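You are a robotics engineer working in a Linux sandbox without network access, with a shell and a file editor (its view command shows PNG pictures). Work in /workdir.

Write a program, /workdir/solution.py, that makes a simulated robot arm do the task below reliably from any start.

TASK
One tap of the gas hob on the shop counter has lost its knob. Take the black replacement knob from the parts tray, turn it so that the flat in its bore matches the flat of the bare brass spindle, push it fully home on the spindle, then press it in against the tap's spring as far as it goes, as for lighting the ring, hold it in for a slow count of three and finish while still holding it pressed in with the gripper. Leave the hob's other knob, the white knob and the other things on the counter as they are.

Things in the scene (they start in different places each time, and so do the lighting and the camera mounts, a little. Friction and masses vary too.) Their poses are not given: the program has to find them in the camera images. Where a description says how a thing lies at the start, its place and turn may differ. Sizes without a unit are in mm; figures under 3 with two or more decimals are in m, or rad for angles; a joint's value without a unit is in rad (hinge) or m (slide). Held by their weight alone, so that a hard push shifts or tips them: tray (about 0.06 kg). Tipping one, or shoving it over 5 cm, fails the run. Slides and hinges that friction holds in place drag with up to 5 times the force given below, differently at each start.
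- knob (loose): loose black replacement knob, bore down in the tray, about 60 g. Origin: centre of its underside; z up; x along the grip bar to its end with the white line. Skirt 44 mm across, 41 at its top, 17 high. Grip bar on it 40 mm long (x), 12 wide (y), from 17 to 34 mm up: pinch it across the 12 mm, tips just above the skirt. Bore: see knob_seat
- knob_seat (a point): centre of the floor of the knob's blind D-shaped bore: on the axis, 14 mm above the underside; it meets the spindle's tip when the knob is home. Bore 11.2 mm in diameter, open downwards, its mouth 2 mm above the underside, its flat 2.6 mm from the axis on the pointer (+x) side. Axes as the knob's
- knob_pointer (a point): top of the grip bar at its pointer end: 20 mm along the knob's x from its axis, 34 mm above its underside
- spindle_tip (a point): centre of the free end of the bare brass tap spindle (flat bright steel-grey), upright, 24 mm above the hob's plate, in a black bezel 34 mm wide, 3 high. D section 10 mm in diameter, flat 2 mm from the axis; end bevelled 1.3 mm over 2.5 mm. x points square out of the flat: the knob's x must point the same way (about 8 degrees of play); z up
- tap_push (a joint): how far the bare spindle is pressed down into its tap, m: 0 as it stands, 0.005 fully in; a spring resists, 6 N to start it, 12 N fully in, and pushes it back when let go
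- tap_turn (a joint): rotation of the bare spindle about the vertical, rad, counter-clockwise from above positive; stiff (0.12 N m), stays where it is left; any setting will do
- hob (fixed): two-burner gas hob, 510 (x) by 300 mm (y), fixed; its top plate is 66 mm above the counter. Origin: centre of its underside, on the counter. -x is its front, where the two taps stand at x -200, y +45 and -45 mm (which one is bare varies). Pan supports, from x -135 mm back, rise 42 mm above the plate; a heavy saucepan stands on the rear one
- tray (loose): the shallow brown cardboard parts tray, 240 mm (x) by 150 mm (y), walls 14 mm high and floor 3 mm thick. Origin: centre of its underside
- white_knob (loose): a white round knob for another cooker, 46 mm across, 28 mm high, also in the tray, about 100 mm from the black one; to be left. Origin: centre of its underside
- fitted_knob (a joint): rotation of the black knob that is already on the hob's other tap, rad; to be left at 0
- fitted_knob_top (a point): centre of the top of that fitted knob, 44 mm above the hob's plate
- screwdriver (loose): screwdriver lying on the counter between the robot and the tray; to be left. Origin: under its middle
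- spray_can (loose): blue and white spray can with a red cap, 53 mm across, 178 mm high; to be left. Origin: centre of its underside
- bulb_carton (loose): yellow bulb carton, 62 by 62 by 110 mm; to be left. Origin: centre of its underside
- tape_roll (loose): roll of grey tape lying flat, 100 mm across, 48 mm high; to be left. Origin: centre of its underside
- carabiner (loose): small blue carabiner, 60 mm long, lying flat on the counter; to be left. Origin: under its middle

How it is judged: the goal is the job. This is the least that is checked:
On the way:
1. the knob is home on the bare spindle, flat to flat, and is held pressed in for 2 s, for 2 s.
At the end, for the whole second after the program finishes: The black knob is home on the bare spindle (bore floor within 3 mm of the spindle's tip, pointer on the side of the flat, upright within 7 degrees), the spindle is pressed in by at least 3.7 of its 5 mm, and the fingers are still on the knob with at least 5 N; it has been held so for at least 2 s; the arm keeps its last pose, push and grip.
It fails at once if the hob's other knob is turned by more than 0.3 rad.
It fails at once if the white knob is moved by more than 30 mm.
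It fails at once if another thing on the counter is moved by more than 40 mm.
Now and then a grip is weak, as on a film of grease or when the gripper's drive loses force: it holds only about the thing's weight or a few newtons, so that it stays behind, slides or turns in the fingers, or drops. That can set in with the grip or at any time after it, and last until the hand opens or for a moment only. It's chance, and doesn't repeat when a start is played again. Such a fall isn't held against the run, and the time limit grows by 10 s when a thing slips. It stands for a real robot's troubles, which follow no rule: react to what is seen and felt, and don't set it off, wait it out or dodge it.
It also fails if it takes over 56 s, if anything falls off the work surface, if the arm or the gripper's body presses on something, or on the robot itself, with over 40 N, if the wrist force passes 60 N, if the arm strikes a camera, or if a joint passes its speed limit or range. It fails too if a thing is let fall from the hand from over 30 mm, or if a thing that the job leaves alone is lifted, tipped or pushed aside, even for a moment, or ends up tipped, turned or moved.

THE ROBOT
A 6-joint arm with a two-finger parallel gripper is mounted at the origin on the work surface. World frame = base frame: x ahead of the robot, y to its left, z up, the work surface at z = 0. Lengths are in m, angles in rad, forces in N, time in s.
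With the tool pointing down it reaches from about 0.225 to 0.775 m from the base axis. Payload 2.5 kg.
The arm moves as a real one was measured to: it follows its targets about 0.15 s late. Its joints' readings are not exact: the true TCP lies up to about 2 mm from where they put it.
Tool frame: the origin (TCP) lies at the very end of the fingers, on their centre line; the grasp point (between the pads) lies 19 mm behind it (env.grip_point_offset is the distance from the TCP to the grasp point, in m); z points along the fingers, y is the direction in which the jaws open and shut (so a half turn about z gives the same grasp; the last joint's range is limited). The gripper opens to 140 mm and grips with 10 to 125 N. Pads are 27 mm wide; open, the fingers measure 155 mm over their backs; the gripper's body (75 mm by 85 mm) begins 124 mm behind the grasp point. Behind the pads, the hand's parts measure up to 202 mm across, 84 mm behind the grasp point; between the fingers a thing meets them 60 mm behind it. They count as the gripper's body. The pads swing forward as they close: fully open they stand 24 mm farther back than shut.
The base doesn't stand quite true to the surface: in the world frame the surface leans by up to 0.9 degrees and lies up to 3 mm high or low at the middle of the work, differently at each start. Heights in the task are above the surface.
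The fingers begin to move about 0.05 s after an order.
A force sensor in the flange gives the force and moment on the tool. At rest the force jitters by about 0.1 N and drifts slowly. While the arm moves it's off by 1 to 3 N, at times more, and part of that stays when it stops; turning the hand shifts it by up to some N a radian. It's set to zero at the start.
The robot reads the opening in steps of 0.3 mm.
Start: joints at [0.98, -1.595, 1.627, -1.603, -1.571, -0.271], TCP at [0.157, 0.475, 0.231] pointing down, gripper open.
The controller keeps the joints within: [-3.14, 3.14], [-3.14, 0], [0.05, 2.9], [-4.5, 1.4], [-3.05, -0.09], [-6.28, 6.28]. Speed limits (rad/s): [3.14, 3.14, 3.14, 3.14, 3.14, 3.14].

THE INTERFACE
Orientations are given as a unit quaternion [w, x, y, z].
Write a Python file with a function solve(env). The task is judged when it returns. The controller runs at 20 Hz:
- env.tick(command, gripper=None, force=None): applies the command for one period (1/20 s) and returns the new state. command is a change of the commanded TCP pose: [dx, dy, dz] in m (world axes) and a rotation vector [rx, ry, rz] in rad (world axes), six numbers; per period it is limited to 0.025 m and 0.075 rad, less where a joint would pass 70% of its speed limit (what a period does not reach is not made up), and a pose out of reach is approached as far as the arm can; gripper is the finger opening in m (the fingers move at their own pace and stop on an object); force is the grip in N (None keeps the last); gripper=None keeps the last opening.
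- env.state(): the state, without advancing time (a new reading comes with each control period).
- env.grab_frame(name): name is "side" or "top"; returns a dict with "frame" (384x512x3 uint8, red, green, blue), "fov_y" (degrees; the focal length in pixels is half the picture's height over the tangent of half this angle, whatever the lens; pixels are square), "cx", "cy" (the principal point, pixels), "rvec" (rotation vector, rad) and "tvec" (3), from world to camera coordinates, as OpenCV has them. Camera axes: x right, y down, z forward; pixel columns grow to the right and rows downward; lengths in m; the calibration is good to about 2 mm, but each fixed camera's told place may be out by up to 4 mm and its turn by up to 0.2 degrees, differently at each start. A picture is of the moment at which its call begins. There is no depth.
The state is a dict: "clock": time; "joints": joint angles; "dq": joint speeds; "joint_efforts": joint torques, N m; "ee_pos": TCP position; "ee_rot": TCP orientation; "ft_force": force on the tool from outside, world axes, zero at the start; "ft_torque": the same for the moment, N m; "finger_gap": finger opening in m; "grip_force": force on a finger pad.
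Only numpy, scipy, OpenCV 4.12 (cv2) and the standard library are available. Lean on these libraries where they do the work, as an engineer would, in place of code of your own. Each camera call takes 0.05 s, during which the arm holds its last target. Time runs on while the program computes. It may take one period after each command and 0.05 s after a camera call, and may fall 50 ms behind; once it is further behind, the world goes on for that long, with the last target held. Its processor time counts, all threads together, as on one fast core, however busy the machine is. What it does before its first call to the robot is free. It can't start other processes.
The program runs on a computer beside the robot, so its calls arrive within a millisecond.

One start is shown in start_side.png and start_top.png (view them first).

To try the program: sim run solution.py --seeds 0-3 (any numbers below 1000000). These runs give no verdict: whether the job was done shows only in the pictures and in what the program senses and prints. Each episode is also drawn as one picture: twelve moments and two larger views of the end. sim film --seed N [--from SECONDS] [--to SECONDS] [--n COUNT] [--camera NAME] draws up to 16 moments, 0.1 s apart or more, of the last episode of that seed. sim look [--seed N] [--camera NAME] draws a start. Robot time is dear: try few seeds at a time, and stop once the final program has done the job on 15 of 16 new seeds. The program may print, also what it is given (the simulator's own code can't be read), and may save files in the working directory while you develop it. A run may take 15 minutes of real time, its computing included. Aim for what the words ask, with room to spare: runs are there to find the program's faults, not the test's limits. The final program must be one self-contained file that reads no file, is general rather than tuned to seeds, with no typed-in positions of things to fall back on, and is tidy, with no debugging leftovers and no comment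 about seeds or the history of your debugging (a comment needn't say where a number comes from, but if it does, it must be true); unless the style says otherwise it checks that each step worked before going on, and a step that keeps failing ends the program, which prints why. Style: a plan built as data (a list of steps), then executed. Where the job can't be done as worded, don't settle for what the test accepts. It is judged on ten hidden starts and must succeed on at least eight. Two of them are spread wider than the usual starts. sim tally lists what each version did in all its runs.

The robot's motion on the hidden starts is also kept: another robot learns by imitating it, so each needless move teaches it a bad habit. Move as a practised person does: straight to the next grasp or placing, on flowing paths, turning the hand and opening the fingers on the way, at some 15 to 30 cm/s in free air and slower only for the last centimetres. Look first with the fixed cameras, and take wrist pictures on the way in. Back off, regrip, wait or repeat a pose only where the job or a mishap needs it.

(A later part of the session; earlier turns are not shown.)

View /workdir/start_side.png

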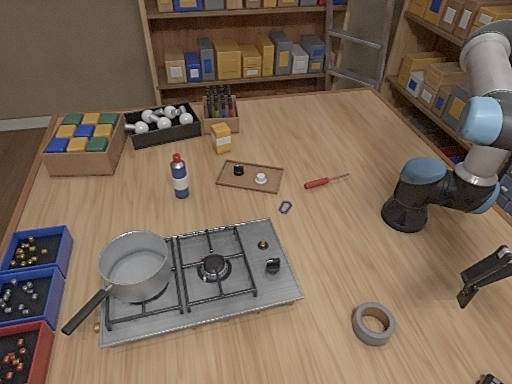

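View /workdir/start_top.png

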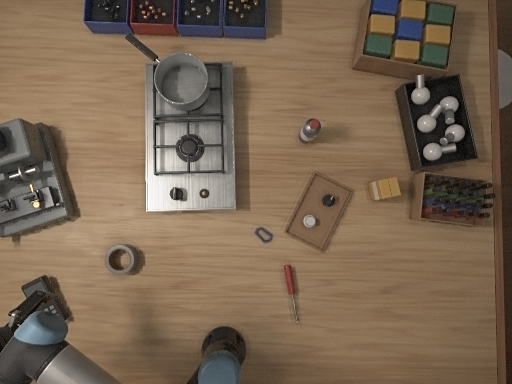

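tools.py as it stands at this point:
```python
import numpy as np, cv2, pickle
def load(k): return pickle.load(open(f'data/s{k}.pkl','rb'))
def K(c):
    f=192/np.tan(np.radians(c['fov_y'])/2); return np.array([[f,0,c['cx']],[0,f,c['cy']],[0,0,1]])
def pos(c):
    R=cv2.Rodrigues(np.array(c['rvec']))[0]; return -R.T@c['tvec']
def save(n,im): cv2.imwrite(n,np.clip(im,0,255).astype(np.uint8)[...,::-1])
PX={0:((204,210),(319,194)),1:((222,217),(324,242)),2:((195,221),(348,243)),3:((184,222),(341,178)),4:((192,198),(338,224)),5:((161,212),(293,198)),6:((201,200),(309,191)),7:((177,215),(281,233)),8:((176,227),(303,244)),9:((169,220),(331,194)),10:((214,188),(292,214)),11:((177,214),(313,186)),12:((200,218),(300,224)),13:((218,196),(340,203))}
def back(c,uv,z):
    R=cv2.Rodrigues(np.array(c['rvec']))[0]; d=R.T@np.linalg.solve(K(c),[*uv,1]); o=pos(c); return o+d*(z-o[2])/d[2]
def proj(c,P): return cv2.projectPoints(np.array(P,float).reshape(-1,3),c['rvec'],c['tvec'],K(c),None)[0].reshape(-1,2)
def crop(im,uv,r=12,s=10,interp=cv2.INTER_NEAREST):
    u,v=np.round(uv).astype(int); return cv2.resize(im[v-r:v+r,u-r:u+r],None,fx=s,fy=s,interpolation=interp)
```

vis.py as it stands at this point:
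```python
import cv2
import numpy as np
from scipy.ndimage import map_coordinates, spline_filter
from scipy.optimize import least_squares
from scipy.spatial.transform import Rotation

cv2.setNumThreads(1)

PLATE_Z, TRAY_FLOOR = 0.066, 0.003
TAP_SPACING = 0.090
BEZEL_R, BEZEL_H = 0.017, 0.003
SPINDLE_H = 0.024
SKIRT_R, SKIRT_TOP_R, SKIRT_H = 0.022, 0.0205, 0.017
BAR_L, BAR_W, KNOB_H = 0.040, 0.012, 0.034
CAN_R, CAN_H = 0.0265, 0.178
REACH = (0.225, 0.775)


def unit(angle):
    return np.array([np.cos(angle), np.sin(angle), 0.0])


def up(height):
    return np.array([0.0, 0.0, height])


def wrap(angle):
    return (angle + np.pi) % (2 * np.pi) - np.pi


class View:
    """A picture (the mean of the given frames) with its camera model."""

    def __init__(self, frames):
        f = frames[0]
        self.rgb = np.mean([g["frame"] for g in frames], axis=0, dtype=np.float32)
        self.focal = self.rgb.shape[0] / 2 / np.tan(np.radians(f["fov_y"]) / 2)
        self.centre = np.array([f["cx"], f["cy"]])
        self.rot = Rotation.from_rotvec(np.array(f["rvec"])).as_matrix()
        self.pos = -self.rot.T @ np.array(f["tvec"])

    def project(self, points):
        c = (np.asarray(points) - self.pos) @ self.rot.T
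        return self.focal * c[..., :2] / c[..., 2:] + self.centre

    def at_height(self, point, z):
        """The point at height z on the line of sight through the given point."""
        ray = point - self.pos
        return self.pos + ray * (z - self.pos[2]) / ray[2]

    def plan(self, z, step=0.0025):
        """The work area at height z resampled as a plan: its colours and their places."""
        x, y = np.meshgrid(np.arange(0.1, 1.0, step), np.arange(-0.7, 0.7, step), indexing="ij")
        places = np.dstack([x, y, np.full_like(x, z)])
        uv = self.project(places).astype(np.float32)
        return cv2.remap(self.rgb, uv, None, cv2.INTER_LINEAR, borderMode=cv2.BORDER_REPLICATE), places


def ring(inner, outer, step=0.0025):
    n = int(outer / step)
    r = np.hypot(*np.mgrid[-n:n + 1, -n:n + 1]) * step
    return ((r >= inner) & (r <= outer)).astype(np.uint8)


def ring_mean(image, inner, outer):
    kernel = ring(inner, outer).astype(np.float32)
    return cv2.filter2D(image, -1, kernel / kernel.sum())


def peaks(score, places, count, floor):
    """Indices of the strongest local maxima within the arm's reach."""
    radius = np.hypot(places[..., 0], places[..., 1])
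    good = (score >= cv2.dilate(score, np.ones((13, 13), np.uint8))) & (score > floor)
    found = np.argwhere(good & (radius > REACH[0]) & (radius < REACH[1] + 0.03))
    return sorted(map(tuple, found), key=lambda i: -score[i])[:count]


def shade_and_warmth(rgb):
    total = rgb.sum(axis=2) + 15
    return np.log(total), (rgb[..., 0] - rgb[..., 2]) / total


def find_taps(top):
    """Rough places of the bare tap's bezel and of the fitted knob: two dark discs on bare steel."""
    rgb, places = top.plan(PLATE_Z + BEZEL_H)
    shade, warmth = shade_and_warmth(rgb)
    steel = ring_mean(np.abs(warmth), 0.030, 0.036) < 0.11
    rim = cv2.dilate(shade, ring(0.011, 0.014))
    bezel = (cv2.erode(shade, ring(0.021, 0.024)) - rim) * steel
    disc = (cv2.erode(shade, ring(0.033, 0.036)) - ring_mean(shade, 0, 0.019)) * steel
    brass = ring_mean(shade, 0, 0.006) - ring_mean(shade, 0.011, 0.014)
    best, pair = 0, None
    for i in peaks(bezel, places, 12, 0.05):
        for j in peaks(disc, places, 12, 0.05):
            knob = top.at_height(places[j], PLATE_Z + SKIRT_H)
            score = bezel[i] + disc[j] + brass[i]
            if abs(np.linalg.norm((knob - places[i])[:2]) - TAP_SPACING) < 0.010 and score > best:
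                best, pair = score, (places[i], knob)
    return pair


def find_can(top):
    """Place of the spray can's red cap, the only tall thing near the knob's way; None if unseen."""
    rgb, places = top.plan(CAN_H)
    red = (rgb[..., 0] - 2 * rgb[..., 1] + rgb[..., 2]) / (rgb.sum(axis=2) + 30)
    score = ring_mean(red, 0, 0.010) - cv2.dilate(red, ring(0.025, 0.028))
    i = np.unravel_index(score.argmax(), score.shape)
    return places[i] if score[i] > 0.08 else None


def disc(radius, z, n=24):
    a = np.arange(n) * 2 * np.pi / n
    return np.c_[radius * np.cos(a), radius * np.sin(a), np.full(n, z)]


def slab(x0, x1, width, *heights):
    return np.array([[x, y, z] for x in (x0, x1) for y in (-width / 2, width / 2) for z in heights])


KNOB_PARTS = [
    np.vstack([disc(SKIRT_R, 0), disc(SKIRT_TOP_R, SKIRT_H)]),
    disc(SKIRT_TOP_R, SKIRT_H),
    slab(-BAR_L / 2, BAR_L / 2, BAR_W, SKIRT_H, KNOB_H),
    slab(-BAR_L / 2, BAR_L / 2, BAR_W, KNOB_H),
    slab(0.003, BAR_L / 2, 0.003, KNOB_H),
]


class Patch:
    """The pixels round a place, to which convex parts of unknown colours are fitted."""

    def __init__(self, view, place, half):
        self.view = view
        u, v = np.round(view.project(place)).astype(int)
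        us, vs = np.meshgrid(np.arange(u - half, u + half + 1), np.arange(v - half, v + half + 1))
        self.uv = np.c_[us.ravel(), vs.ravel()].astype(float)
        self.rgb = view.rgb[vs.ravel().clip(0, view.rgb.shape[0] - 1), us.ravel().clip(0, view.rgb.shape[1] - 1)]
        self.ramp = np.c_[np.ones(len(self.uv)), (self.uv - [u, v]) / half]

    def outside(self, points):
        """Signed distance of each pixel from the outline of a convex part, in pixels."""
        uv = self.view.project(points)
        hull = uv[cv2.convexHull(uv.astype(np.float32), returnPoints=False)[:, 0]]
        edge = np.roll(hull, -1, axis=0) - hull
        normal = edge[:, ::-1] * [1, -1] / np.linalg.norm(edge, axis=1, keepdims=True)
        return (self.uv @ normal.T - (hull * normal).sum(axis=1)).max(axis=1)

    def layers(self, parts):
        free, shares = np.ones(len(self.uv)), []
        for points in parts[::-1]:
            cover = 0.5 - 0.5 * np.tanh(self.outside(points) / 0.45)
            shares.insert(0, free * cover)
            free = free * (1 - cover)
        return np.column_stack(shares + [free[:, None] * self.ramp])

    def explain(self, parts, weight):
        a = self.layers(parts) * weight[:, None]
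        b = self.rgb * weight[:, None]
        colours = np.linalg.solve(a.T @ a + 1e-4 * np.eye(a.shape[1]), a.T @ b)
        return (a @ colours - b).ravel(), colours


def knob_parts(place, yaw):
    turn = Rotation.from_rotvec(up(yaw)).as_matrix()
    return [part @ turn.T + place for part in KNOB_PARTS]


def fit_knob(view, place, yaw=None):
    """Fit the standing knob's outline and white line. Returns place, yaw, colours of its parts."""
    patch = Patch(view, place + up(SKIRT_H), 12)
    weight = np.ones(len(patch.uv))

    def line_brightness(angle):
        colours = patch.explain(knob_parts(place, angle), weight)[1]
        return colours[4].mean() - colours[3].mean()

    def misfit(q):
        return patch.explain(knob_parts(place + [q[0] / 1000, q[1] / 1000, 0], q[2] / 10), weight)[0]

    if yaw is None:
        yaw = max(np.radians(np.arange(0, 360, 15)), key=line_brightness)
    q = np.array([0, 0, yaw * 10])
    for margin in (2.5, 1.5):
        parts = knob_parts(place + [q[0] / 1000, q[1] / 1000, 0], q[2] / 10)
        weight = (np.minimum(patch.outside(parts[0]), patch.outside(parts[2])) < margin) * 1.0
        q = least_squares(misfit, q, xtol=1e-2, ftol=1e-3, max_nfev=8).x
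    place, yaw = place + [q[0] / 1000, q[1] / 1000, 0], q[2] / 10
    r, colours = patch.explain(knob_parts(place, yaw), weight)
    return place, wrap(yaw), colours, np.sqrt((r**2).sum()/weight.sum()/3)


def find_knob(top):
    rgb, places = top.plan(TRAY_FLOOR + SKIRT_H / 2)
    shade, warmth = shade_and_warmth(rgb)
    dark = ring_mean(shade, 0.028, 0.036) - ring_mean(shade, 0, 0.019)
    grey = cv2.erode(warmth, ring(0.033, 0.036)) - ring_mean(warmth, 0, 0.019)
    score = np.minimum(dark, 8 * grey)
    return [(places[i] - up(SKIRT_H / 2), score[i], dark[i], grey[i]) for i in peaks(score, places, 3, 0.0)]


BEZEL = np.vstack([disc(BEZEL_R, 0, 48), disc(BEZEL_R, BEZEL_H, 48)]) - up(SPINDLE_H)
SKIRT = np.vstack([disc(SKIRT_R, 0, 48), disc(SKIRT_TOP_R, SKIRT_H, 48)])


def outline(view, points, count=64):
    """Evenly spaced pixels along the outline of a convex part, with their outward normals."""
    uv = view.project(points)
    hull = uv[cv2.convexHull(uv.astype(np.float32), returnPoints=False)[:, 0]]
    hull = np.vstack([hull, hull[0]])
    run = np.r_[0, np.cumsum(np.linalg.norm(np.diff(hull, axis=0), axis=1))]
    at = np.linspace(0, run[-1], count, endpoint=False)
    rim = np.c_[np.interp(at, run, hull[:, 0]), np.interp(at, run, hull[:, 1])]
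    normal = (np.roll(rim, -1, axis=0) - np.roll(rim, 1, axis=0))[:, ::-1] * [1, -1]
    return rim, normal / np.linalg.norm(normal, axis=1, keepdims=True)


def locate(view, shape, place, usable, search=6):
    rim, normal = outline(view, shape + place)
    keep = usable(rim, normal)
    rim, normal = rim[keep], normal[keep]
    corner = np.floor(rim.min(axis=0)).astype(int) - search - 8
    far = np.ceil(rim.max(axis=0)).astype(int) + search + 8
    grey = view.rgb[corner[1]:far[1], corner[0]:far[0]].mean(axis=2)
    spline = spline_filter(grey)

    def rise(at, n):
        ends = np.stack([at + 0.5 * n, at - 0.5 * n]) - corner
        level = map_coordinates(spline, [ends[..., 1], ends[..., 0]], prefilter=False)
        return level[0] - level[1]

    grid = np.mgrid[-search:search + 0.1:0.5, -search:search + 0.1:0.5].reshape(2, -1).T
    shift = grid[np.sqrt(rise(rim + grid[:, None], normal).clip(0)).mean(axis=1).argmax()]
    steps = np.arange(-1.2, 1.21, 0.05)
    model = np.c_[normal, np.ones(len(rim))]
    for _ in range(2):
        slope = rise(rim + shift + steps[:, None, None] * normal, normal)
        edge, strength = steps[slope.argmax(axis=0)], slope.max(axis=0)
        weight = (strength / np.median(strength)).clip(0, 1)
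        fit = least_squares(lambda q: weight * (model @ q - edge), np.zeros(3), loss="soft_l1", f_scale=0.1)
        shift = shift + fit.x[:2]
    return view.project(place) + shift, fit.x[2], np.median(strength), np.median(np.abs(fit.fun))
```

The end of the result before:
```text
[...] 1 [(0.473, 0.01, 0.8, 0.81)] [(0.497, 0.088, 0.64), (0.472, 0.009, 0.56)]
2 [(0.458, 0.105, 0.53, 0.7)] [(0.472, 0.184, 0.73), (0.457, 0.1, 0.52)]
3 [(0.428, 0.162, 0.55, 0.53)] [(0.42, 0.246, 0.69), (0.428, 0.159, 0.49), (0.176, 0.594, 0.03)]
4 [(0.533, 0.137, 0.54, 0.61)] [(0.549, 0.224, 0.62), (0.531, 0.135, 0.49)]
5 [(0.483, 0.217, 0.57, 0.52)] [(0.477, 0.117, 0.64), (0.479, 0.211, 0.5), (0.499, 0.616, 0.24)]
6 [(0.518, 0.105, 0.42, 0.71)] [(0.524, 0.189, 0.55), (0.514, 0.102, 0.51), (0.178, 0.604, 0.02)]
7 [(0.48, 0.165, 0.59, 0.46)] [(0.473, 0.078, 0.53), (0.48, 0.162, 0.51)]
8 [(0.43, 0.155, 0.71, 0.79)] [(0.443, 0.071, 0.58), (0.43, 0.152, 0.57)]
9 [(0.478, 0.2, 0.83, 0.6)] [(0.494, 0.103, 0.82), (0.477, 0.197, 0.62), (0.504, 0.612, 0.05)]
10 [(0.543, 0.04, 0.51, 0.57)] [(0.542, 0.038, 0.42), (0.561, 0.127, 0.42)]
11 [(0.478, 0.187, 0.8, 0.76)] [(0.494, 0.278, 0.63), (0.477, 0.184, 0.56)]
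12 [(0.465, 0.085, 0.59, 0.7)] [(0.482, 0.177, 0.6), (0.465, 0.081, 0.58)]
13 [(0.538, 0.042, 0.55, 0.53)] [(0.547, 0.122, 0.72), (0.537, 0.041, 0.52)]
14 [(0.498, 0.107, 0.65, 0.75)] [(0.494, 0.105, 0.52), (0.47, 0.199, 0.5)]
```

```bash
cd /workdir; cat > solution.py <<'E'
"""Fit the black knob on the hob's bare tap spindle, press it in and hold it there.

The top camera finds the tap and the knob. The side camera then sees the held knob
just above the tap, so that its calibration error cancels between the two. Neither
resolves the spindle's flat, which is found by feel: with only the spindle's end in
the bore, the knob is turned to where the flats stop pushing each other aside, and
only then is it pushed home.
"""
from collections import deque

import cv2
import numpy as np
from scipy.interpolate import BSpline
from scipy.ndimage import map_coordinates, spline_filter
from scipy.optimize import least_squares
from scipy.spatial.transform import Rotation

cv2.setNumThreads(1)

# The things, in m.
PLATE_Z, TRAY_FLOOR = 0.066, 0.003
HOB_FRONT, HOB_HALF_WIDTH, PAN_SUPPORTS = -0.055, 0.150, 0.065  # from midway between the taps
TAP_SPACING, TAP_TRAVEL = 0.090, 0.005
BEZEL_R, BEZEL_H, SPINDLE_H = 0.017, 0.003, 0.024
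SKIRT_R, SKIRT_TOP_R, SKIRT_H = 0.022, 0.0205, 0.017
BAR_L, BAR_W, KNOB_H = 0.040, 0.012, 0.034
BORE_MOUTH, BORE_FLOOR = 0.002, 0.014
CAN_H = 0.178

# The robot.
DT = 0.05
REACH = (0.225, 0.775)
SENSOR_TO_KNOB = 0.27  # lever of a sideways force about the force sensor
CONTACT_STIFFNESS = 14e3  # N/m, bore against spindle

# The way of working.
SPEED, FEEL_SPEED, ACCEL = 0.28, 0.013, 0.7
YAW_SPEED, TURN_SPEED = 1.1, 0.6  # rad/s in free air and on the spindle
OPEN_GAP, GRIP_FORCE = 0.032, 60.0
TIP_CLEARANCE = 0.0012  # fingertips above the skirt
HELD_DEPTH = SKIRT_H + TIP_CLEARANCE  # knob's underside below the TCP
CRUISE_Z = 0.142  # knob's underside, clear of the fitted knob and the pan supports
LOOK_HEIGHT = 0.032  # knob's underside above the spindle, clear of it in the side picture
START_OFF = 0.6  # first try this far to one side of the hob's own direction, rad
PRESS_FORCE, HOLD_TIME = 20.0, 3.5
MAX_SETBACKS = 4  # of any one step


class Setback(Exception):
    """A step did not work. The plan goes on at `resume`, or ends if that is None."""

    def __init__(self, reason, resume=None):
        super().__init__(reason)
        self.resume = resume


def unit(angle):
    return np.array([np.cos(angle), np.sin(angle), 0.0])


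def up(height):
    return np.array([0.0, 0.0, height])


def at_z(point, z):
    return np.array([point[0], point[1], z])


def apart(a, b):
    return np.hypot(*(a - b)[:2])


def wrap(angle, period=2 * np.pi):
    return (angle + period / 2) % period - period / 2


def limited(vector, size):
    return vector * min(1.0, size / (np.linalg.norm(vector) + 1e-12))


# ---------------------------------------------------------------- seeing

def disc(radius, z, n=32):
    angle = np.arange(n) * 2 * np.pi / n
    return np.c_[radius * np.cos(angle), radius * np.sin(angle), np.full(n, z)]


def slab(x0, x1, width, *heights):
    return np.array([[x, y, z] for x in (x0, x1) for y in (-width / 2, width / 2) for z in heights])


BEZEL = np.vstack([disc(BEZEL_R, 0), disc(BEZEL_R, BEZEL_H)]) - up(SPINDLE_H)  # from the spindle's tip
SKIRT = np.vstack([disc(SKIRT_R, 0), disc(SKIRT_TOP_R, SKIRT_H)])
KNOB_PARTS = [  # in painting order: skirt, its top, bar, its top, white line
    SKIRT,
    disc(SKIRT_TOP_R, SKIRT_H),
    slab(-BAR_L / 2, BAR_L / 2, BAR_W, SKIRT_H, KNOB_H),
    slab(-BAR_L / 2, BAR_L / 2, BAR_W, KNOB_H),
    slab(0.003, BAR_L / 2, 0.003, KNOB_H),
]
PLAN_STEP = 0.0025


class View:
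    """A camera's picture with its projection."""

    def __init__(self, shot):
        self.rgb = shot["frame"].astype(np.float32)
        self.focal = self.rgb.shape[0] / 2 / np.tan(np.radians(shot["fov_y"]) / 2)
        self.centre = np.array([shot["cx"], shot["cy"]])
        self.rot = Rotation.from_rotvec(np.array(shot["rvec"])).as_matrix()
        self.pos = -self.rot.T @ np.array(shot["tvec"])

    def project(self, points):
        seen = (points - self.pos) @ self.rot.T
        return self.focal * seen[..., :2] / seen[..., 2:] + self.centre

    def hull(self, points):
        uv = self.project(points)
        return uv[cv2.convexHull(uv.astype(np.float32), returnPoints=False)[:, 0]]

    def at_height(self, points, z):
        """Where the lines of sight through the points are at height z."""
        ray = points - self.pos
        return self.pos + ray * (z - self.pos[2]) / ray[..., 2:]

    def plan(self, z):
        """The work area at height z as a plan: its colours and their places."""
        x, y = np.meshgrid(np.arange(0.1, 1.0, PLAN_STEP), np.arange(-0.7, 0.7, PLAN_STEP), indexing="ij")
        places = np.dstack([x, y, np.full_like(x, z)])
        uv = self.project(places).astype(np.float32)
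        return cv2.remap(self.rgb, uv, None, cv2.INTER_LINEAR, borderMode=cv2.BORDER_REPLICATE), places


def ring(inner, outer):
    n = int(outer / PLAN_STEP)
    radius = np.hypot(*np.mgrid[-n:n + 1, -n:n + 1]) * PLAN_STEP
    return ((radius >= inner) & (radius <= outer)).astype(np.uint8)


def ring_mean(image, inner, outer):
    kernel = ring(inner, outer).astype(np.float32)
    return cv2.filter2D(image, -1, kernel / kernel.sum())


def shade_and_warmth(rgb):
    total = rgb.sum(axis=2) + 15
    return np.log(total), (rgb[..., 0] - rgb[..., 2]) / total


def peaks(score, places, count, floor):
    """Indices of the strongest local maxima within the arm's reach."""
    radius = np.hypot(places[..., 0], places[..., 1])
    best = (score >= cv2.dilate(score, np.ones((13, 13), np.uint8))) & (score > floor)
    found = np.argwhere(best & (radius > REACH[0]) & (radius < REACH[1] + 0.03))
    return sorted(map(tuple, found), key=lambda i: -score[i])[:count]


class Hob:
    """The hob's rough pose, from its taps: a dark ring and a dark disc on bare steel."""

    def __init__(self, top):
        rgb, places = top.plan(PLATE_Z + BEZEL_H)
        shade, warmth = shade_and_warmth(rgb)
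        steel = ring_mean(np.abs(warmth), 0.030, 0.036) < 0.11
        bezel = (cv2.erode(shade, ring(0.021, 0.024)) - cv2.dilate(shade, ring(0.011, 0.014))) * steel
        knob = (cv2.erode(shade, ring(0.033, 0.036)) - ring_mean(shade, 0, 0.019)) * steel
        brass = ring_mean(shade, 0, 0.006) - ring_mean(shade, 0.011, 0.014)
        knobs = peaks(knob, places, 8, 0.08)
        pairs = [(bezel[i] + brass[i] + knob[j], i, j) for i in peaks(bezel, places, 8, 0.08) for j in knobs
                 if abs(apart(places[i], places[j]) - TAP_SPACING) < 0.020]
        if not pairs:
            raise Setback("the hob's taps are not to be seen", "survey")
        _, i, j = max(pairs)
        self.tip = at_z(places[i], PLATE_Z + SPINDLE_H)
        self.fitted = top.at_height(places[j], PLATE_Z + SKIRT_H)
        self.middle = at_z((self.tip + self.fitted) / 2, PLATE_Z)
        outward = at_z(self.tip - self.fitted, 0) / apart(self.tip, self.fitted)
        self.yaw = wrap(np.arctan2(outward[1], outward[0]) + np.pi / 2, np.pi)
        self.free_spot = at_z(self.tip + 0.060 * outward, PLATE_Z)

    def covers(self, places, length=0.46):
        """Whether places lie on the hob, up to `length` behind its taps."""
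        back = (places - self.middle) @ unit(self.yaw)
        aside = (places - self.middle) @ unit(self.yaw + np.pi / 2)
        return (back > HOB_FRONT) & (back < length) & (np.abs(aside) < HOB_HALF_WIDTH)


def find_can(top):
    """Place of the spray can's red cap, the one tall thing near the hand's way; None if unseen."""
    rgb, places = top.plan(CAN_H)
    red = (rgb[..., 0] - 2 * rgb[..., 1] + rgb[..., 2]) / (rgb.sum(axis=2) + 30)
    score = ring_mean(red, 0, 0.010) - cv2.dilate(red, ring(0.025, 0.028))
    i = np.unravel_index(score.argmax(), score.shape)
    return places[i] if score[i] > 0.08 else None


def fit_knob(view, rough):
    """Fit a standing knob, of parts in unknown colours, to the picture: its place and yaw, or None."""
    half = 12
    middle = np.round(view.project(rough + up(SKIRT_H)))
    uv = np.mgrid[-half:half + 1, -half:half + 1].reshape(2, -1).T + middle
    grey = map_coordinates(view.rgb.mean(axis=2), uv.T[::-1], order=0, mode="nearest")
    ramp = np.c_[np.ones(len(uv)), (uv - middle) / half]

    def outside(pose):
        """Each pixel's distance outside each part, for a pose in mm, mm and tenths of a radian."""
        turn = Rotation.from_rotvec(up(pose[2] / 10)).as_matrix()
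        distances = []
        for part in KNOB_PARTS:
            hull = view.hull(part @ turn.T + rough + at_z(pose / 1000, 0))
            normal = (np.roll(hull, -1, axis=0) - hull)[:, ::-1] * [1, -1]
            normal /= np.linalg.norm(normal, axis=1, keepdims=True)
            distances.append((uv @ normal.T - (hull * normal).sum(axis=1)).max(axis=1))
        return np.array(distances)

    def paint(pose, used):
        """The parts' best grey levels, then the background's, and what they leave unexplained."""
        free, shares = 1.0, []
        for cover in 0.5 - 0.5 * np.tanh(outside(pose)[::-1] / 0.45):
            shares.insert(0, free * cover)
            free = free * (1 - cover)
        model = np.column_stack(shares + [free[:, None] * ramp])[used]
        levels = np.linalg.lstsq(model, grey[used], rcond=None)[0]
        return levels, model @ levels - grey[used]

    def line_contrast(pose):
        levels = paint(pose, slice(None))[0]
        return levels[4] - levels[3]

    pose = max((np.array([0, 0, 10 * yaw]) for yaw in np.radians(np.arange(0, 360, 15))), key=line_contrast)
    for margin in (2.5, 1.5):
        used = outside(pose).min(axis=0) < margin
        pose = least_squares(lambda p: paint(p, used)[1], pose, xtol=1e-2, ftol=1e-3, max_nfev=8).x
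    skirt, _, _, bar, line, ground = paint(pose, used)[0][:6]
    if line < 1.6 * bar or line < ground or skirt > ground or np.hypot(*pose[:2]) > 15:
        return None
    return rough + at_z(pose / 1000, 0), wrap(pose[2] / 10)


def find_knob(top, hob):
    """The loose knob: a dark grey disc with a white line, on a brown ground or on the hob's plate."""
    rgb, places = top.plan(TRAY_FLOOR + SKIRT_H / 2)
    shade, warmth = shade_and_warmth(rgb)
    dark = ring_mean(shade, 0.028, 0.036) - ring_mean(shade, 0, 0.019)
    grey = cv2.erode(warmth, ring(0.033, 0.036)) - ring_mean(warmth, 0, 0.019)
    raised = top.at_height(places, PLATE_Z + SKIRT_H / 2)
    on_plate = hob.covers(raised, PAN_SUPPORTS)
    score = np.where(on_plate, dark, np.minimum(dark, 8 * grey + 0.1))
    for i in peaks(score, places, 6, 0.1):
        rough = (raised[i] if on_plate[i] else places[i]) - up(SKIRT_H / 2)
        if min(apart(rough, hob.tip), apart(rough, hob.fitted)) > SKIRT_R:
            found = fit_knob(top, rough)
            if found:
                return found
    return None


def locate(view, shape, place, lowest_normal, search=6):
    """Pixel at which the origin of a dark convex shape, expected at `place`, is really seen.

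    Only the part of its outline is used whose normals point down the picture by more
    than `lowest_normal`. Returns None if the outline is not there.
    """
    hull = view.hull(shape + place)
    hull = np.vstack([hull, hull[0]])
    run = np.r_[0, np.cumsum(np.linalg.norm(np.diff(hull, axis=0), axis=1))]
    even = np.linspace(0, run[-1], 64, endpoint=False)
    rim = np.c_[np.interp(even, run, hull[:, 0]), np.interp(even, run, hull[:, 1])]
    normal = (np.roll(rim, -1, axis=0) - np.roll(rim, 1, axis=0))[:, ::-1] * [1, -1]
    normal /= np.linalg.norm(normal, axis=1, keepdims=True)
    rim, normal = rim[normal[:, 1] > lowest_normal], normal[normal[:, 1] > lowest_normal]
    middle, half = np.round(rim.mean(axis=0)), 24
    spline = spline_filter(cv2.getRectSubPix(view.rgb, (2 * half + 1,) * 2, tuple(middle)).mean(axis=2))

    def rise(at):
        ends = np.stack([at + normal / 2, at - normal / 2]) - middle + half
        outer, inner = map_coordinates(spline, [ends[..., 1], ends[..., 0]], prefilter=False)
        return outer - inner

    shifts = np.mgrid[-search:search + 0.1:0.5, -search:search + 0.1:0.5].reshape(2, -1).T
    shift = shifts[np.sqrt(rise(rim + shifts[:, None]).clip(0)).mean(axis=1).argmax()]
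    steps = np.linspace(-1.2, 1.2, 49)
    model = np.c_[normal, np.ones(len(rim))]  # the outline may shift, and swell with the exposure
    for _ in range(2):
        slope = rise(rim + shift + steps[:, None, None] * normal)
        edge, strength = steps[slope.argmax(axis=0)], slope.max(axis=0)
        if np.median(strength) < 10:
            return None
        weight = (strength / np.median(strength)).clip(0, 1)
        fit = least_squares(lambda q: weight * (model @ q - edge), np.zeros(3), loss="soft_l1", f_scale=0.1)
        shift = shift + fit.x[:2]
    return view.project(place) + shift if np.median(np.abs(fit.fun)) < 0.25 else None


class Aim:
    """Least-squares estimate of the spindle's tip and of the knob's offset along its bar in the hand."""

    def __init__(self, top, side, rough_tip):
        self.top, self.side, self.rough_tip = top, side, rough_tip
        self.top_pixel = locate(top, BEZEL, rough_tip, -1.1, search=2)
        self.side_pixel = locate(side, BEZEL, rough_tip, -0.92)
        if self.top_pixel is None or self.side_pixel is None:
            raise Setback("the bare tap's bezel is not clear in both pictures", "survey")
        self.forget_knob()

    def forget_knob(self):
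        self.sightings = []
        self.update()

    def sight_knob(self, side, tcp, yaw, error):
        """Add a side picture of the held knob, good to `error` pixels. False if it shows no knob."""
        pixel = locate(side, SKIRT, tcp - up(HELD_DEPTH), -0.3)
        if pixel is not None:
            self.sightings.append((tcp - up(HELD_DEPTH), yaw, pixel, error))
            self.update()
        return pixel is not None

    def update(self, tip_z=None):
        """Solve again, with the tip's height if that has been felt."""
        def misfit(q):
            tip, offset, bias = self.rough_tip + q[:3] / 1000, q[3] / 1000, q[4:]
            terms = [self.top.project(tip) - self.top_pixel,
                     (self.side.project(tip) + bias - self.side_pixel) / 0.1,
                     bias / 1.5, [q[2] / 2.5, q[3] / 3.5]]
            terms += [(self.side.project(place + offset * unit(yaw)) + bias - pixel) / error
                      for place, yaw, pixel, error in self.sightings]
            if tip_z is not None:
                terms.append([(tip[2] - tip_z) / 0.0004])
            return np.concatenate(terms)

        q = least_squares(misfit, np.zeros(6), method="lm").x
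        self.tip, self.offset = self.rough_tip + q[:3] / 1000, q[3] / 1000


# ---------------------------------------------------------------- moving

class Arm:
    """The arm with its hand pointing down. `pos` and `yaw` are the commanded pose."""

    def __init__(self, env):
        self.env, self.state = env, env.state()
        self.pos = np.array(self.state["ee_pos"])
        self.yaw = 2 * np.arctan2(self.state["ee_rot"][2], self.state["ee_rot"][1])
        self.speed = 0.0
        self.readings = deque([self.raw_force()], maxlen=5)
        self.tare()

    @property
    def tcp(self):
        return np.array(self.state["ee_pos"])

    @property
    def true_yaw(self):
        _, x, y, _ = self.state["ee_rot"]
        return self.yaw + wrap(2 * np.arctan2(y, x) - self.yaw, np.pi)

    @property
    def force(self):
        return self.raw_force() - self.zero

    def raw_force(self):
        """Force at the fingertips. Its level parts come from the moment, which drifts far less."""
        mx, my, _ = self.state["ft_torque"]
        return np.array([-my / SENSOR_TO_KNOB, mx / SENSOR_TO_KNOB, self.state["ft_force"][2]])

    def tare(self):
        self.zero = np.median(self.readings, axis=0)

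    def look(self, camera):
        return View(self.env.grab_frame(camera))

    def step(self, pos=None, yaw=None, gap=None):
        shift = np.zeros(3) if pos is None else limited(pos - self.pos, 0.02)
        turn = 0.0 if yaw is None else np.clip(yaw - self.yaw, -0.07, 0.07)
        self.state = self.env.tick([*shift, 0, 0, turn], gripper=gap, force=GRIP_FORCE)
        self.pos, self.yaw = self.pos + shift, self.yaw + turn
        self.speed = np.linalg.norm(shift) / DT
        self.readings.append(self.raw_force())

    def wait(self, time, gap=None):
        for _ in range(round(time / DT)):
            self.step(gap=gap)

    def glide(self, points, yaw=None, end_speed=0.0, gap=None, watch=None):
        """Follow the spline that the points guide, turning on the way and easing into its end."""
        guide = np.array([self.pos, *points])
        degree = min(3, len(guide) - 1)
        knots = np.r_[[0] * degree, np.linspace(0, 1, len(guide) - degree + 1), [1] * degree]
        path = BSpline(knots, guide, degree)(np.linspace(0, 1, 200))
        run = np.r_[0, np.cumsum(np.linalg.norm(np.diff(path, axis=0), axis=1) + 1e-9)]
        first_yaw, turn = self.yaw, 0.0 if yaw is None else yaw - self.yaw
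        fastest = min(SPEED, YAW_SPEED * run[-1] / (1.5 * abs(turn) + 1e-9))
        done = 0.0
        while done < run[-1]:
            left = run[-1] - done
            ease = min(np.sqrt(end_speed ** 2 + 2 * ACCEL * left), max(end_speed, 0.01) + 5 * left)
            done = min(run[-1], done + DT * min(fastest, self.speed + ACCEL * DT, ease))
            share = done / run[-1]
            place = np.array([np.interp(done, run, axis) for axis in path.T])
            self.step(place, first_yaw + turn * share ** 2 * (3 - 2 * share), gap)
            if np.abs(self.readings[-1] - self.readings[0]).max() > 15 and self.speed > 0.03 and done > 0.01:
                self.step(self.tcp + up(0.005))
                raise Setback("the hand met something on its way", "look again")
            if watch:
                watch()

    def feel_down(self, depth, sideways=np.inf):
        """Creep down until something bears on the hand. False if nothing does within `depth`."""
        for _ in range(round(depth / FEEL_SPEED / DT)):
            self.step(self.pos - up(FEEL_SPEED * DT))
            if self.force[2] > 3.5 or np.hypot(*self.force[:2]) > sideways:
                return True
        return False


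# ---------------------------------------------------------------- the job

class Job:
    """What is known of the scene, and the steps that the plan is made of."""

    def __init__(self, env):
        self.arm = Arm(env)
        self.hob = self.can = self.aim = None
        self.knob_place = self.knob_yaw = None  # where the knob stands, or last stood
        self.sense = 1  # the way the knob is turned in search of the flat
        self.axis = None  # commanded place of the knob's underside while it is on the spindle

    # Helpers

    def hand_for(self, place, yaw):
        """The TCP position that puts the held knob's underside at `place`."""
        return place + up(HELD_DEPTH) - self.aim.offset * unit(yaw)

    def held_place(self):
        return self.arm.tcp - up(HELD_DEPTH) + self.aim.offset * unit(self.arm.true_yaw)

    def put_knob(self, place, yaw):
        self.arm.step(self.hand_for(place, yaw), yaw)

    def check_grip(self, if_weak):
        if self.arm.state["finger_gap"] < BAR_W / 3:
            raise Setback("the knob is not between the fingers", "look again")
        if if_weak and self.arm.state["grip_force"] < GRIP_FORCE / 3:
            raise Setback("the grip has gone weak", if_weak)

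    def via(self, start, end, z):
        """A guide point midway, moved out from the robot's base and away from the spray can."""
        point = at_z((start + end) / 2, 0)
        point *= max(1.0, (REACH[0] + 0.13) / np.linalg.norm(point))
        if self.can is not None:
            line = np.linspace(start, end, 30)
            nearest = min(line, key=lambda p: apart(p, self.can))
            gap = apart(nearest, self.can)
            point += at_z(nearest - self.can, 0) / gap * 2 * max(0.0, 0.13 - gap)
        return at_z(point, z)

    def pinch(self, depth):
        """Lower the open fingertips to the knob's skirt and close them on the bar just above it."""
        arm = self.arm
        arm.tare()
        if not arm.feel_down(depth):
            raise Setback("the fingers did not find the knob's skirt", "look again")
        arm.step(at_z(arm.pos, arm.tcp[2] + TIP_CLEARANCE + 0.0004))
        arm.wait(0.1)
        arm.wait(0.25, gap=0.0)

    def yield_sideways(self, lean=0.0):
        """Let the knob give way to the spindle, while leaning its flat on it with `lean` N."""
        error = at_z(self.arm.force, 0) - lean * unit(self.arm.true_yaw)
        self.axis = self.axis + limited(4.5e-5 * error, 0.0004)
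        return self.axis + limited(5e-5 * error, 0.0005)

    # Steps

    def survey(self):
        top, side = self.arm.look("top"), self.arm.look("side")
        self.hob, self.can = Hob(top), find_can(top)
        self.aim = Aim(top, side, self.hob.tip)
        found = find_knob(top, self.hob)
        if not found:
            raise Setback("the black knob is not to be seen", "survey")
        self.knob_place, self.knob_yaw = found

    def reach(self):
        arm = self.arm
        arm.yaw = self.knob_yaw - wrap(self.knob_yaw - arm.yaw, np.pi)  # from here on, the pointer's yaw
        above = self.knob_place + up(SKIRT_H + 0.007)
        arm.glide([self.via(arm.pos, above, arm.pos[2]), at_z(above, 0.19), above + up(0.06), above],
                  self.knob_yaw, FEEL_SPEED, OPEN_GAP)

    def grip(self):
        arm = self.arm
        self.pinch(0.024)
        if arm.state["finger_gap"] > BAR_W + 0.003:
            raise Setback("the fingers did not close across the bar", "look again")
        self.knob_place = arm.pos - up(HELD_DEPTH)
        self.check_grip("set down")
        self.aim.forget_knob()
        self.aim.sight_knob(arm.look("side"), arm.tcp, arm.true_yaw, error=0.4)

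    def carry(self):
        arm = self.arm
        off_hob = wrap(arm.yaw - self.hob.yaw)
        self.sense = -1 if off_hob > 0 else 1
        yaw = arm.yaw - off_hob - self.sense * START_OFF
        over = self.hand_for(self.aim.tip + up(LOOK_HEIGHT), yaw)
        cruise = CRUISE_Z + HELD_DEPTH
        points = [at_z(arm.pos, cruise - 0.01), self.via(arm.pos, over, cruise + 0.01), at_z(over, cruise), over]

        def watch():
            self.check_grip("set down" if apart(arm.pos, self.knob_place) < 0.03 else None)

        arm.glide(points, yaw, 0.04, watch=watch)

    def line_up(self):
        arm = self.arm
        arm.step()
        self.check_grip("set down")
        if not self.aim.sight_knob(arm.look("side"), arm.tcp, arm.true_yaw, error=0.1):
            raise Setback("the knob is not seen square in the fingers", "set down")
        above = self.hand_for(self.aim.tip + up(0.004), arm.yaw)
        arm.glide([above + up(0.012), above], end_speed=FEEL_SPEED, watch=lambda: self.check_grip(None))

    def engage(self):
        """Get the spindle's end into the bore, pressing only against the tap's spring."""
        arm = self.arm
        arm.tare()
        self.axis = self.aim.tip
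        touched = arm.feel_down(0.016, sideways=2.0)
        start = self.held_place()
        if not touched or arm.force[2] < 3.5:
            self.axis = at_z(start, min(start[2], self.aim.tip[2] - BORE_MOUTH - 0.005))
            return
        self.aim.update(tip_z=start[2] + BORE_MOUTH + 0.0003)
        self.axis, give, first_yaw = start - up(0.0015), np.zeros(3), arm.yaw
        for time in np.arange(0, 6.0, DT):
            self.check_grip("set down")
            if arm.force[2] < 3.5 and self.held_place()[2] < start[2] - 0.003:
                return
            spiral = 0.001 * max(0.0, time - 1.0) * unit(2 * np.pi * time / 0.9)
            yaw = first_yaw + self.sense * START_OFF * (1 - np.cos(time * TURN_SPEED / START_OFF))
            side = at_z(arm.force, 0)
            give = 0.97 * give + 4e-5 * (side - limited(side, 3.0))
            goal = at_z(self.aim.tip + spiral + give, start[2] - 0.004)
            self.axis = self.axis + limited(goal - self.axis, 0.0003 + np.linalg.norm(spiral) / 3)
            self.put_knob(self.axis, yaw)
        raise Setback("the bore did not find the spindle", "set down")

    def match_flats(self):
        """Turn until the bore's flat lies on the spindle's.

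        Out of line, a corner of the spindle shoves the knob towards its pointer. With the
        bore's flat leaning on the spindle, that shove is a V over the angle, lowest at the match.
        """
        arm = self.arm
        yaws, shoves = [], []
        travel, last, rate = 0.0, self.held_place(), 0.0
        for tick in range(round(14 / DT)):
            self.check_grip("regrip")
            rate += np.clip(self.sense * TURN_SPEED - rate, -0.25, 0.25)
            self.put_knob(self.yield_sideways(lean=3.0), arm.yaw + rate * DT)
            place, pointer = self.held_place(), unit(arm.true_yaw)
            travel, last = travel + (place - last) @ pointer, place
            if abs(travel) > 0.006:
                raise Setback("the knob slides in the fingers", "regrip")
            if tick < 5:
                continue
            yaws.append(arm.true_yaw)
            shoves.append(travel + arm.force @ pointer / CONTACT_STIFFNESS)
            if self.decide(yaws, shoves):
                return
        raise Setback("no turn of the knob matched the flats", "regrip")

    def decide(self, yaws, shoves):
        low = int(np.argmin(shoves))
        past = self.sense * (np.array(yaws) - yaws[low])
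        if shoves[-1] - shoves[low] > 0.0003 and past[-1] > 0.05:
            if any((past < -0.05) & (np.array(shoves) - shoves[low] > 0.0003)):
                self.knob_yaw = yaws[low]
                return True
            self.sense = -self.sense
        return False

    def press(self):
        """Settle on the matched yaw, push the knob home and go on until the tap is fully in."""
        arm = self.arm
        firm = 0
        for _ in range(round(5 / DT)):
            self.check_grip("regrip")
            if abs(arm.true_yaw - self.knob_yaw) < 0.1:
                self.axis = self.axis - up(np.clip((PRESS_FORCE - arm.force[2]) * 4e-5, -0.0003, 0.0007))
            self.put_knob(self.yield_sideways(), arm.yaw + np.clip(self.knob_yaw - arm.yaw, -0.04, 0.04))
            firm = firm + 1 if arm.force[2] > PRESS_FORCE - 3 else 0
            if firm == 2:
                break
        short = self.held_place()[2] - (self.aim.tip[2] - BORE_FLOOR - TAP_TRAVEL)
        if firm < 2 or abs(short) > 0.007:
            raise Setback(f"the knob stopped {1000 * short:.1f} mm short of fully in", "lift off")

    def hold(self):
        arm = self.arm
        for _ in range(round(HOLD_TIME / DT)):
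            error = PRESS_FORCE - arm.force[2]
            arm.step(arm.pos - up(2e-5 * (error - np.clip(error, -3, 3))))
            self.check_grip("regrip")
            if arm.force[2] < PRESS_FORCE - 6:
                raise Setback("the push on the knob gave way", "press")

    # Remedies

    def regrip(self):
        """Open and close again on the knob, which the spindle holds meanwhile."""
        arm = self.arm
        arm.step(arm.pos + up(0.007 if arm.force[2] > 5 else 0.001), gap=OPEN_GAP)
        arm.wait(0.4)
        self.pinch(0.016)
        self.axis = self.held_place()

    def lift_off(self):
        arm = self.arm
        arm.glide([at_z(arm.pos, self.aim.tip[2] + LOOK_HEIGHT + HELD_DEPTH)])
        self.aim.forget_knob()

    def set_down(self):
        """Stand the knob where it came from, or beside the tap, and open the hand over it."""
        arm = self.arm
        if apart(arm.pos, self.knob_place) > 0.05:
            spot = self.hand_for(self.hob.free_spot + up(0.007), arm.yaw)
            clear = self.aim.tip[2] + LOOK_HEIGHT + HELD_DEPTH
            arm.glide([at_z(arm.pos, clear), at_z(spot, clear), spot], end_speed=FEEL_SPEED,
                      watch=lambda: self.check_grip(None))
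            arm.tare()
            arm.feel_down(0.02)
            arm.step(arm.tcp)
        else:
            arm.glide([self.knob_place + up(HELD_DEPTH + 0.001)], watch=lambda: self.check_grip(None))
            arm.wait(0.1)
        self.check_grip(None)
        arm.wait(0.2, gap=OPEN_GAP)
        arm.step(arm.pos + up(0.002) + self.aim.offset * unit(arm.yaw))
        arm.wait(0.25)

    def look_again(self):
        """Swing the open hand out of the top camera's way and find where the knob now stands."""
        arm = self.arm
        bearing = np.arctan2(arm.pos[1], arm.pos[0])
        camera = np.arctan2(self.aim.top.pos[1], self.aim.top.pos[0])
        aside = at_z(0.38 * unit(np.clip(bearing + 0.7 * np.sign(bearing - camera), -1.2, 1.2)), 0.23)
        arm.glide([at_z(arm.pos, 0.23), self.via(arm.pos, aside, 0.23), aside], gap=OPEN_GAP)
        found = find_knob(arm.look("top"), self.hob)
        if not found:
            raise Setback("the knob is not to be seen standing upright", "look again")
        self.knob_place, self.knob_yaw = found


# Each row: a step's name, what it does, and the step that follows when it has worked.
PLAN = [
    ("survey", Job.survey, "reach"),
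    ("reach", Job.reach, "grip"),
    ("grip", Job.grip, "carry"),
    ("carry", Job.carry, "line up"),
    ("line up", Job.line_up, "engage"),
    ("engage", Job.engage, "match flats"),
    ("match flats", Job.match_flats, "press"),
    ("press", Job.press, "hold"),
    ("hold", Job.hold, None),
    # Remedies, reached only after a setback.
    ("regrip", Job.regrip, "match flats"),
    ("lift off", Job.lift_off, "line up"),
    ("set down", Job.set_down, "grip"),
    ("look again", Job.look_again, "reach"),
]


def solve(env):
    job = Job(env)
    steps = {name: (action, following) for name, action, following in PLAN}
    setbacks = dict.fromkeys(steps, 0)
    name = PLAN[0][0]
    while name:
        action, following = steps[name]
        try:
            action(job)
            name = following
        except Setback as setback:
            setbacks[name] += 1
            print(f"{name}: {setback}")
            if setbacks[name] >= MAX_SETBACKS:
                print(f"Giving up: '{name}' keeps failing.")
                return
            name = setback.resume
    print("The knob is home on the spindle and held pressed in.")
E
cat > harness.py <<'E'
import pickle, os
_solve=solve
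class Env:
    def __init__(s,env): s.e=env; s.log=[]; s.pics=[]; s.tag=''; s.job=None; s.notes={}
    def state(s): return s.e.state()
    def tick(s,c,**k):
        st=s.e.tick(c,**k); a=s.job.arm
        s.log.append(dict(st,cmd=a.pos+np.array(c[:3]),cyaw=a.yaw+c[5],tag=s.tag,off=s.job.aim.offset,zero=a.zero)); return st
    def grab_frame(s,n):
        st=s.e.state(); f=s.e.grab_frame(n); s.pics.append((s.tag,n,dict(st,yaw=s.job.arm.true_yaw),f)); return f
def solve(env):
    np.set_printoptions(precision=1,suppress=True)
    E=Env(env); out=[]
    def wrapf(name,f):
        def g(job):
            E.tag=name.replace(' ','_'); E.job=job; out.append('%s@%.1f'%(name,env.state()['clock']))
            try: f(job)
            finally:
                if job.aim: E.notes[E.tag]=dict(tip=job.aim.tip,off=job.aim.offset,hob=job.hob.yaw,yaw=job.knob_yaw,held=job.held_place(),sense=job.sense,F=job.arm.force)
        return g
    PLAN[:]=[(n,wrapf(n,f),x) for n,f,x in PLAN]
    try: _solve(E)
    finally:
        name='r_%s_%05d.pkl'%(TAG,abs(E.pics[0][3]['tvec'][0])*1e7%1e5); print(name,' '.join(out))
        N=E.notes
        if 'press' in N:
            p=N['press']; l=N['line_up']
            print('knob0 %.0f hob %.0f flat-hob %.0f | held-aim(pre)'%(np.degrees(N['survey']['yaw']),np.degrees(p['hob']),np.degrees(wrap(p['yaw']-p['hob']))),(p['held']+up(.019)-l['tip'])*1e3,'post',(p['held']+up(.019)-p['tip'])*1e3,'off %.1f'%(p['off']*1e3),'F',E.job.arm.force)
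        os.makedirs('runs',exist_ok=True); pickle.dump((E.log,E.pics,E.notes),open('runs/'+name,'wb'))
E
cat > mk.sh <<'E'
#!/bin/bash
# usage: mk.sh TAG [patchfile]
( cat solution.py; echo "TAG='$1'"; [ -n "$2" ] && cat $2; cat harness.py ) > dev.py
E
chmod +x mk.sh
cat > t5.py <<'E'
from tools import *
from solution import *
import time
for k in range(15):
    D=load(k); t=time.process_time(); top=View(D['top'][0]); side=View(D['side'][0]); h=Hob(top); c=find_can(top); a=Aim(top,side,h.tip); f=find_knob(top,h)
    print(k,a.tip.round(4),round(np.degrees(h.yaw)),f[0].round(4),round(np.degrees(f[1])),round(time.process_time()-t,2))
E
python3 t5.py
cat > p_sweep.py <<'E'
def decide(self,yaws,shoves):
    n=len(yaws)
    if n==1: self.s0=self.sense; self.back=None
    if self.back is None and self.s0*wrap(yaws[-1]-self.hob.yaw)>1.2: self.sense=-self.sense; self.back=1
    if self.back and self.s0*wrap(yaws[-1]-self.hob.yaw)<-1.2:
        self.knob_yaw=yaws[int(np.argmin(shoves))]; return True
Job.decide=decide
E
./mk.sh a p_sweep.py; sim run dev.py --seeds 2-7
```

```text
0 [0.4977 0.0867 0.0905] -9 [ 0.5478 -0.3081  0.003 ] 20 0.19
1 [0.4712 0.01   0.0905] -17 [ 0.3883 -0.3271  0.003 ] -23 0.18
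2 [0.4584 0.105  0.0894] -10 [ 0.3887 -0.4221  0.003 ] -31 0.16
3 [0.4273 0.165  0.0892] 7 [ 0.5933 -0.3664  0.003 ] 20 0.18
4 [0.5344 0.1383 0.0897] -11 [ 0.4564 -0.3636  0.003 ] 58 0.16
5 [0.4814 0.2162 0.0904] -3 [ 0.5245 -0.2235  0.003 ] -10 0.14
6 [0.5177 0.1056 0.09  ] -2 [ 0.5654 -0.2556  0.003 ] -12 0.17
7 [0.4807 0.1662 0.0898] -5 [ 0.4231 -0.1899  0.003 ] -51 0.16
8 [0.4285 0.1542 0.0905] 10 [ 0.3803 -0.2721  0.003 ] -32 0.14
9 [0.4766 0.2021 0.0894] 10 [ 0.5531 -0.3551  0.003 ] -1 0.14
10 [0.5418 0.0404 0.0896] -11 [ 0.4631 -0.2167  0.003 ] 41 0.15
11 [0.4804 0.1875 0.0892] -10 [ 0.5688 -0.2775  0.003 ] 9 0.14
12 [0.4669 0.084  0.0901] -12 [ 0.447  -0.2521  0.003 ] -33 0.15
13 [0.535  0.043  0.0905] -6 [ 0.5204 -0.3794  0.003 ] 14 0.17
14 [0.499  0.1068 0.09  ] 18 [ 0.4513 -0.1768  0.003 ] -20 0.17
seed 2: ran (25.92 s, 0.12 s of it while the program computed)
  peaks (forces smoothed over 0.04 s; joint_speed as a share of its limit): {'wrist_N': 24.9, 'joint_speed': 0.45}
  printed:
    The knob is home on the spindle and held pressed in.
    r_a_99745.pkl survey@0.0 reach@0.2 grip@4.4 carry@6.0 line up@8.5 engage@9.1 match flats@10.4 press@18.0 hold@21.1
    knob0 -31 hob -10 flat-hob 6 | held-aim(pre) [-0.2 -0.5 -2. ] post [0.6 0.9 0.1] off -3.7 F [-4.   0.2 22.8]
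seed 3: ran (25.68 s, 0.13 s of it while the program computed)
  peaks (forces smoothed over 0.04 s; joint_speed as a share of its limit): {'wrist_N': 24.59, 'joint_speed': 0.26}
  printed:
    The knob is home on the spindle and held pressed in.
    r_a_56156.pkl survey@0.0 reach@0.2 grip@4.5 carry@5.8 line up@8.5 engage@9.1 match flats@10.2 press@17.9 hold@20.9
    knob0 20 hob 7 flat-hob -1 | held-aim(pre) [ 0.5 -1.5 -2. ] post [ 0.5 -1.5 -2. ] off 1.4 F [-3.3 -0.4 22.7]
seed 4: ran (23.97 s, 0.12 s of it while the program computed)
  peaks (forces smoothed over 0.04 s; joint_speed as a share of its limit): {'wrist_N': 22.51, 'joint_speed': 0.3}
  printed:
    The knob is home on the spindle and held pressed in.
    r_a_84702.pkl survey@0.0 reach@0.2 grip@4.3 carry@5.2 line up@7.6 engage@8.3 match flats@8.9 press@16.6 hold@19.2
    knob0 58 hob -11 flat-hob 14 | held-aim(pre) [0.9 0.6 1.2] post [0.9 0.6 1.2] off 1.0 F [-3.8 -0.3 22.8]
seed 5: ran (25.22 s, 0.12 s of it while the program computed)
  peaks (forces smoothed over 0.04 s; joint_speed as a share of its limit): {'wrist_N': 23.27, 'joint_speed': 0.29}
  printed:
    The knob is home on the spindle and held pressed in.
    r_a_04849.pkl survey@0.0 reach@0.2 grip@3.9 carry@5.3 line up@7.5 engage@8.2 match flats@9.3 press@16.9 hold@20.4
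    knob0 -10 hob -3 flat-hob 22 | held-aim(pre) [1.  0.3 0.7] post [ 0.7 -0.3 -0.3] off 0.8 F [-3.5 -0.7 22.8]
seed 6: ran (24.27 s, 0.12 s of it while the program computed)
  peaks (forces smoothed over 0.04 s; joint_speed as a share of its limit): {'wrist_N': 24.58, 'joint_speed': 0.42}
  printed:
    The knob is home on the spindle and held pressed in.
    r_a_95806.pkl survey@0.0 reach@0.2 grip@3.7 carry@4.7 line up@6.6 engage@7.3 match flats@8.4 press@15.9 hold@19.5
    knob0 -51 hob -5 flat-hob 28 | held-aim(pre) [1.3 0.7 2.1] post [ 0.5 -0.7 -0.1] off -2.3 F [-2.9 -0.1 22.8]
seed 7: ran (25.75 s, 0.15 s of it while the program computed)
  peaks (forces smoothed over 0.04 s; joint_speed as a share of its limit): {'wrist_N': 22.46, 'joint_speed': 0.27}
  printed:
    carry: the grip has gone weak
    The knob is home on the spindle and held pressed in.
    r_a_18140.pkl survey@0.0 reach@0.2 grip@4.2 carry@5.3 set down@5.5 grip@6.5 carry@7.4 line up@9.4 engage@10.1 match flats@10.7 press@18.4 hold@20.9
    knob0 -12 hob -2 flat-hob -11 | held-aim(pre) [1.3 1.2 2. ] post [1.3 1.2 2. ] off -2.0 F [-3.4  0.1 22.7]
seed 2 drawn, picture: /workdir/pics/film_29_2.png
seed 3 drawn, picture: /workdir/pics/film_29_3.png
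seed 4 drawn, picture: /workdir/pics/film_29_4.png
seed 5 drawn, picture: /workdir/pics/film_29_5.png
seed 6 drawn, picture: /workdir/pics/film_29_6.png
seed 7 drawn, picture: /workdir/pics/film_29_7.png
6 run
```

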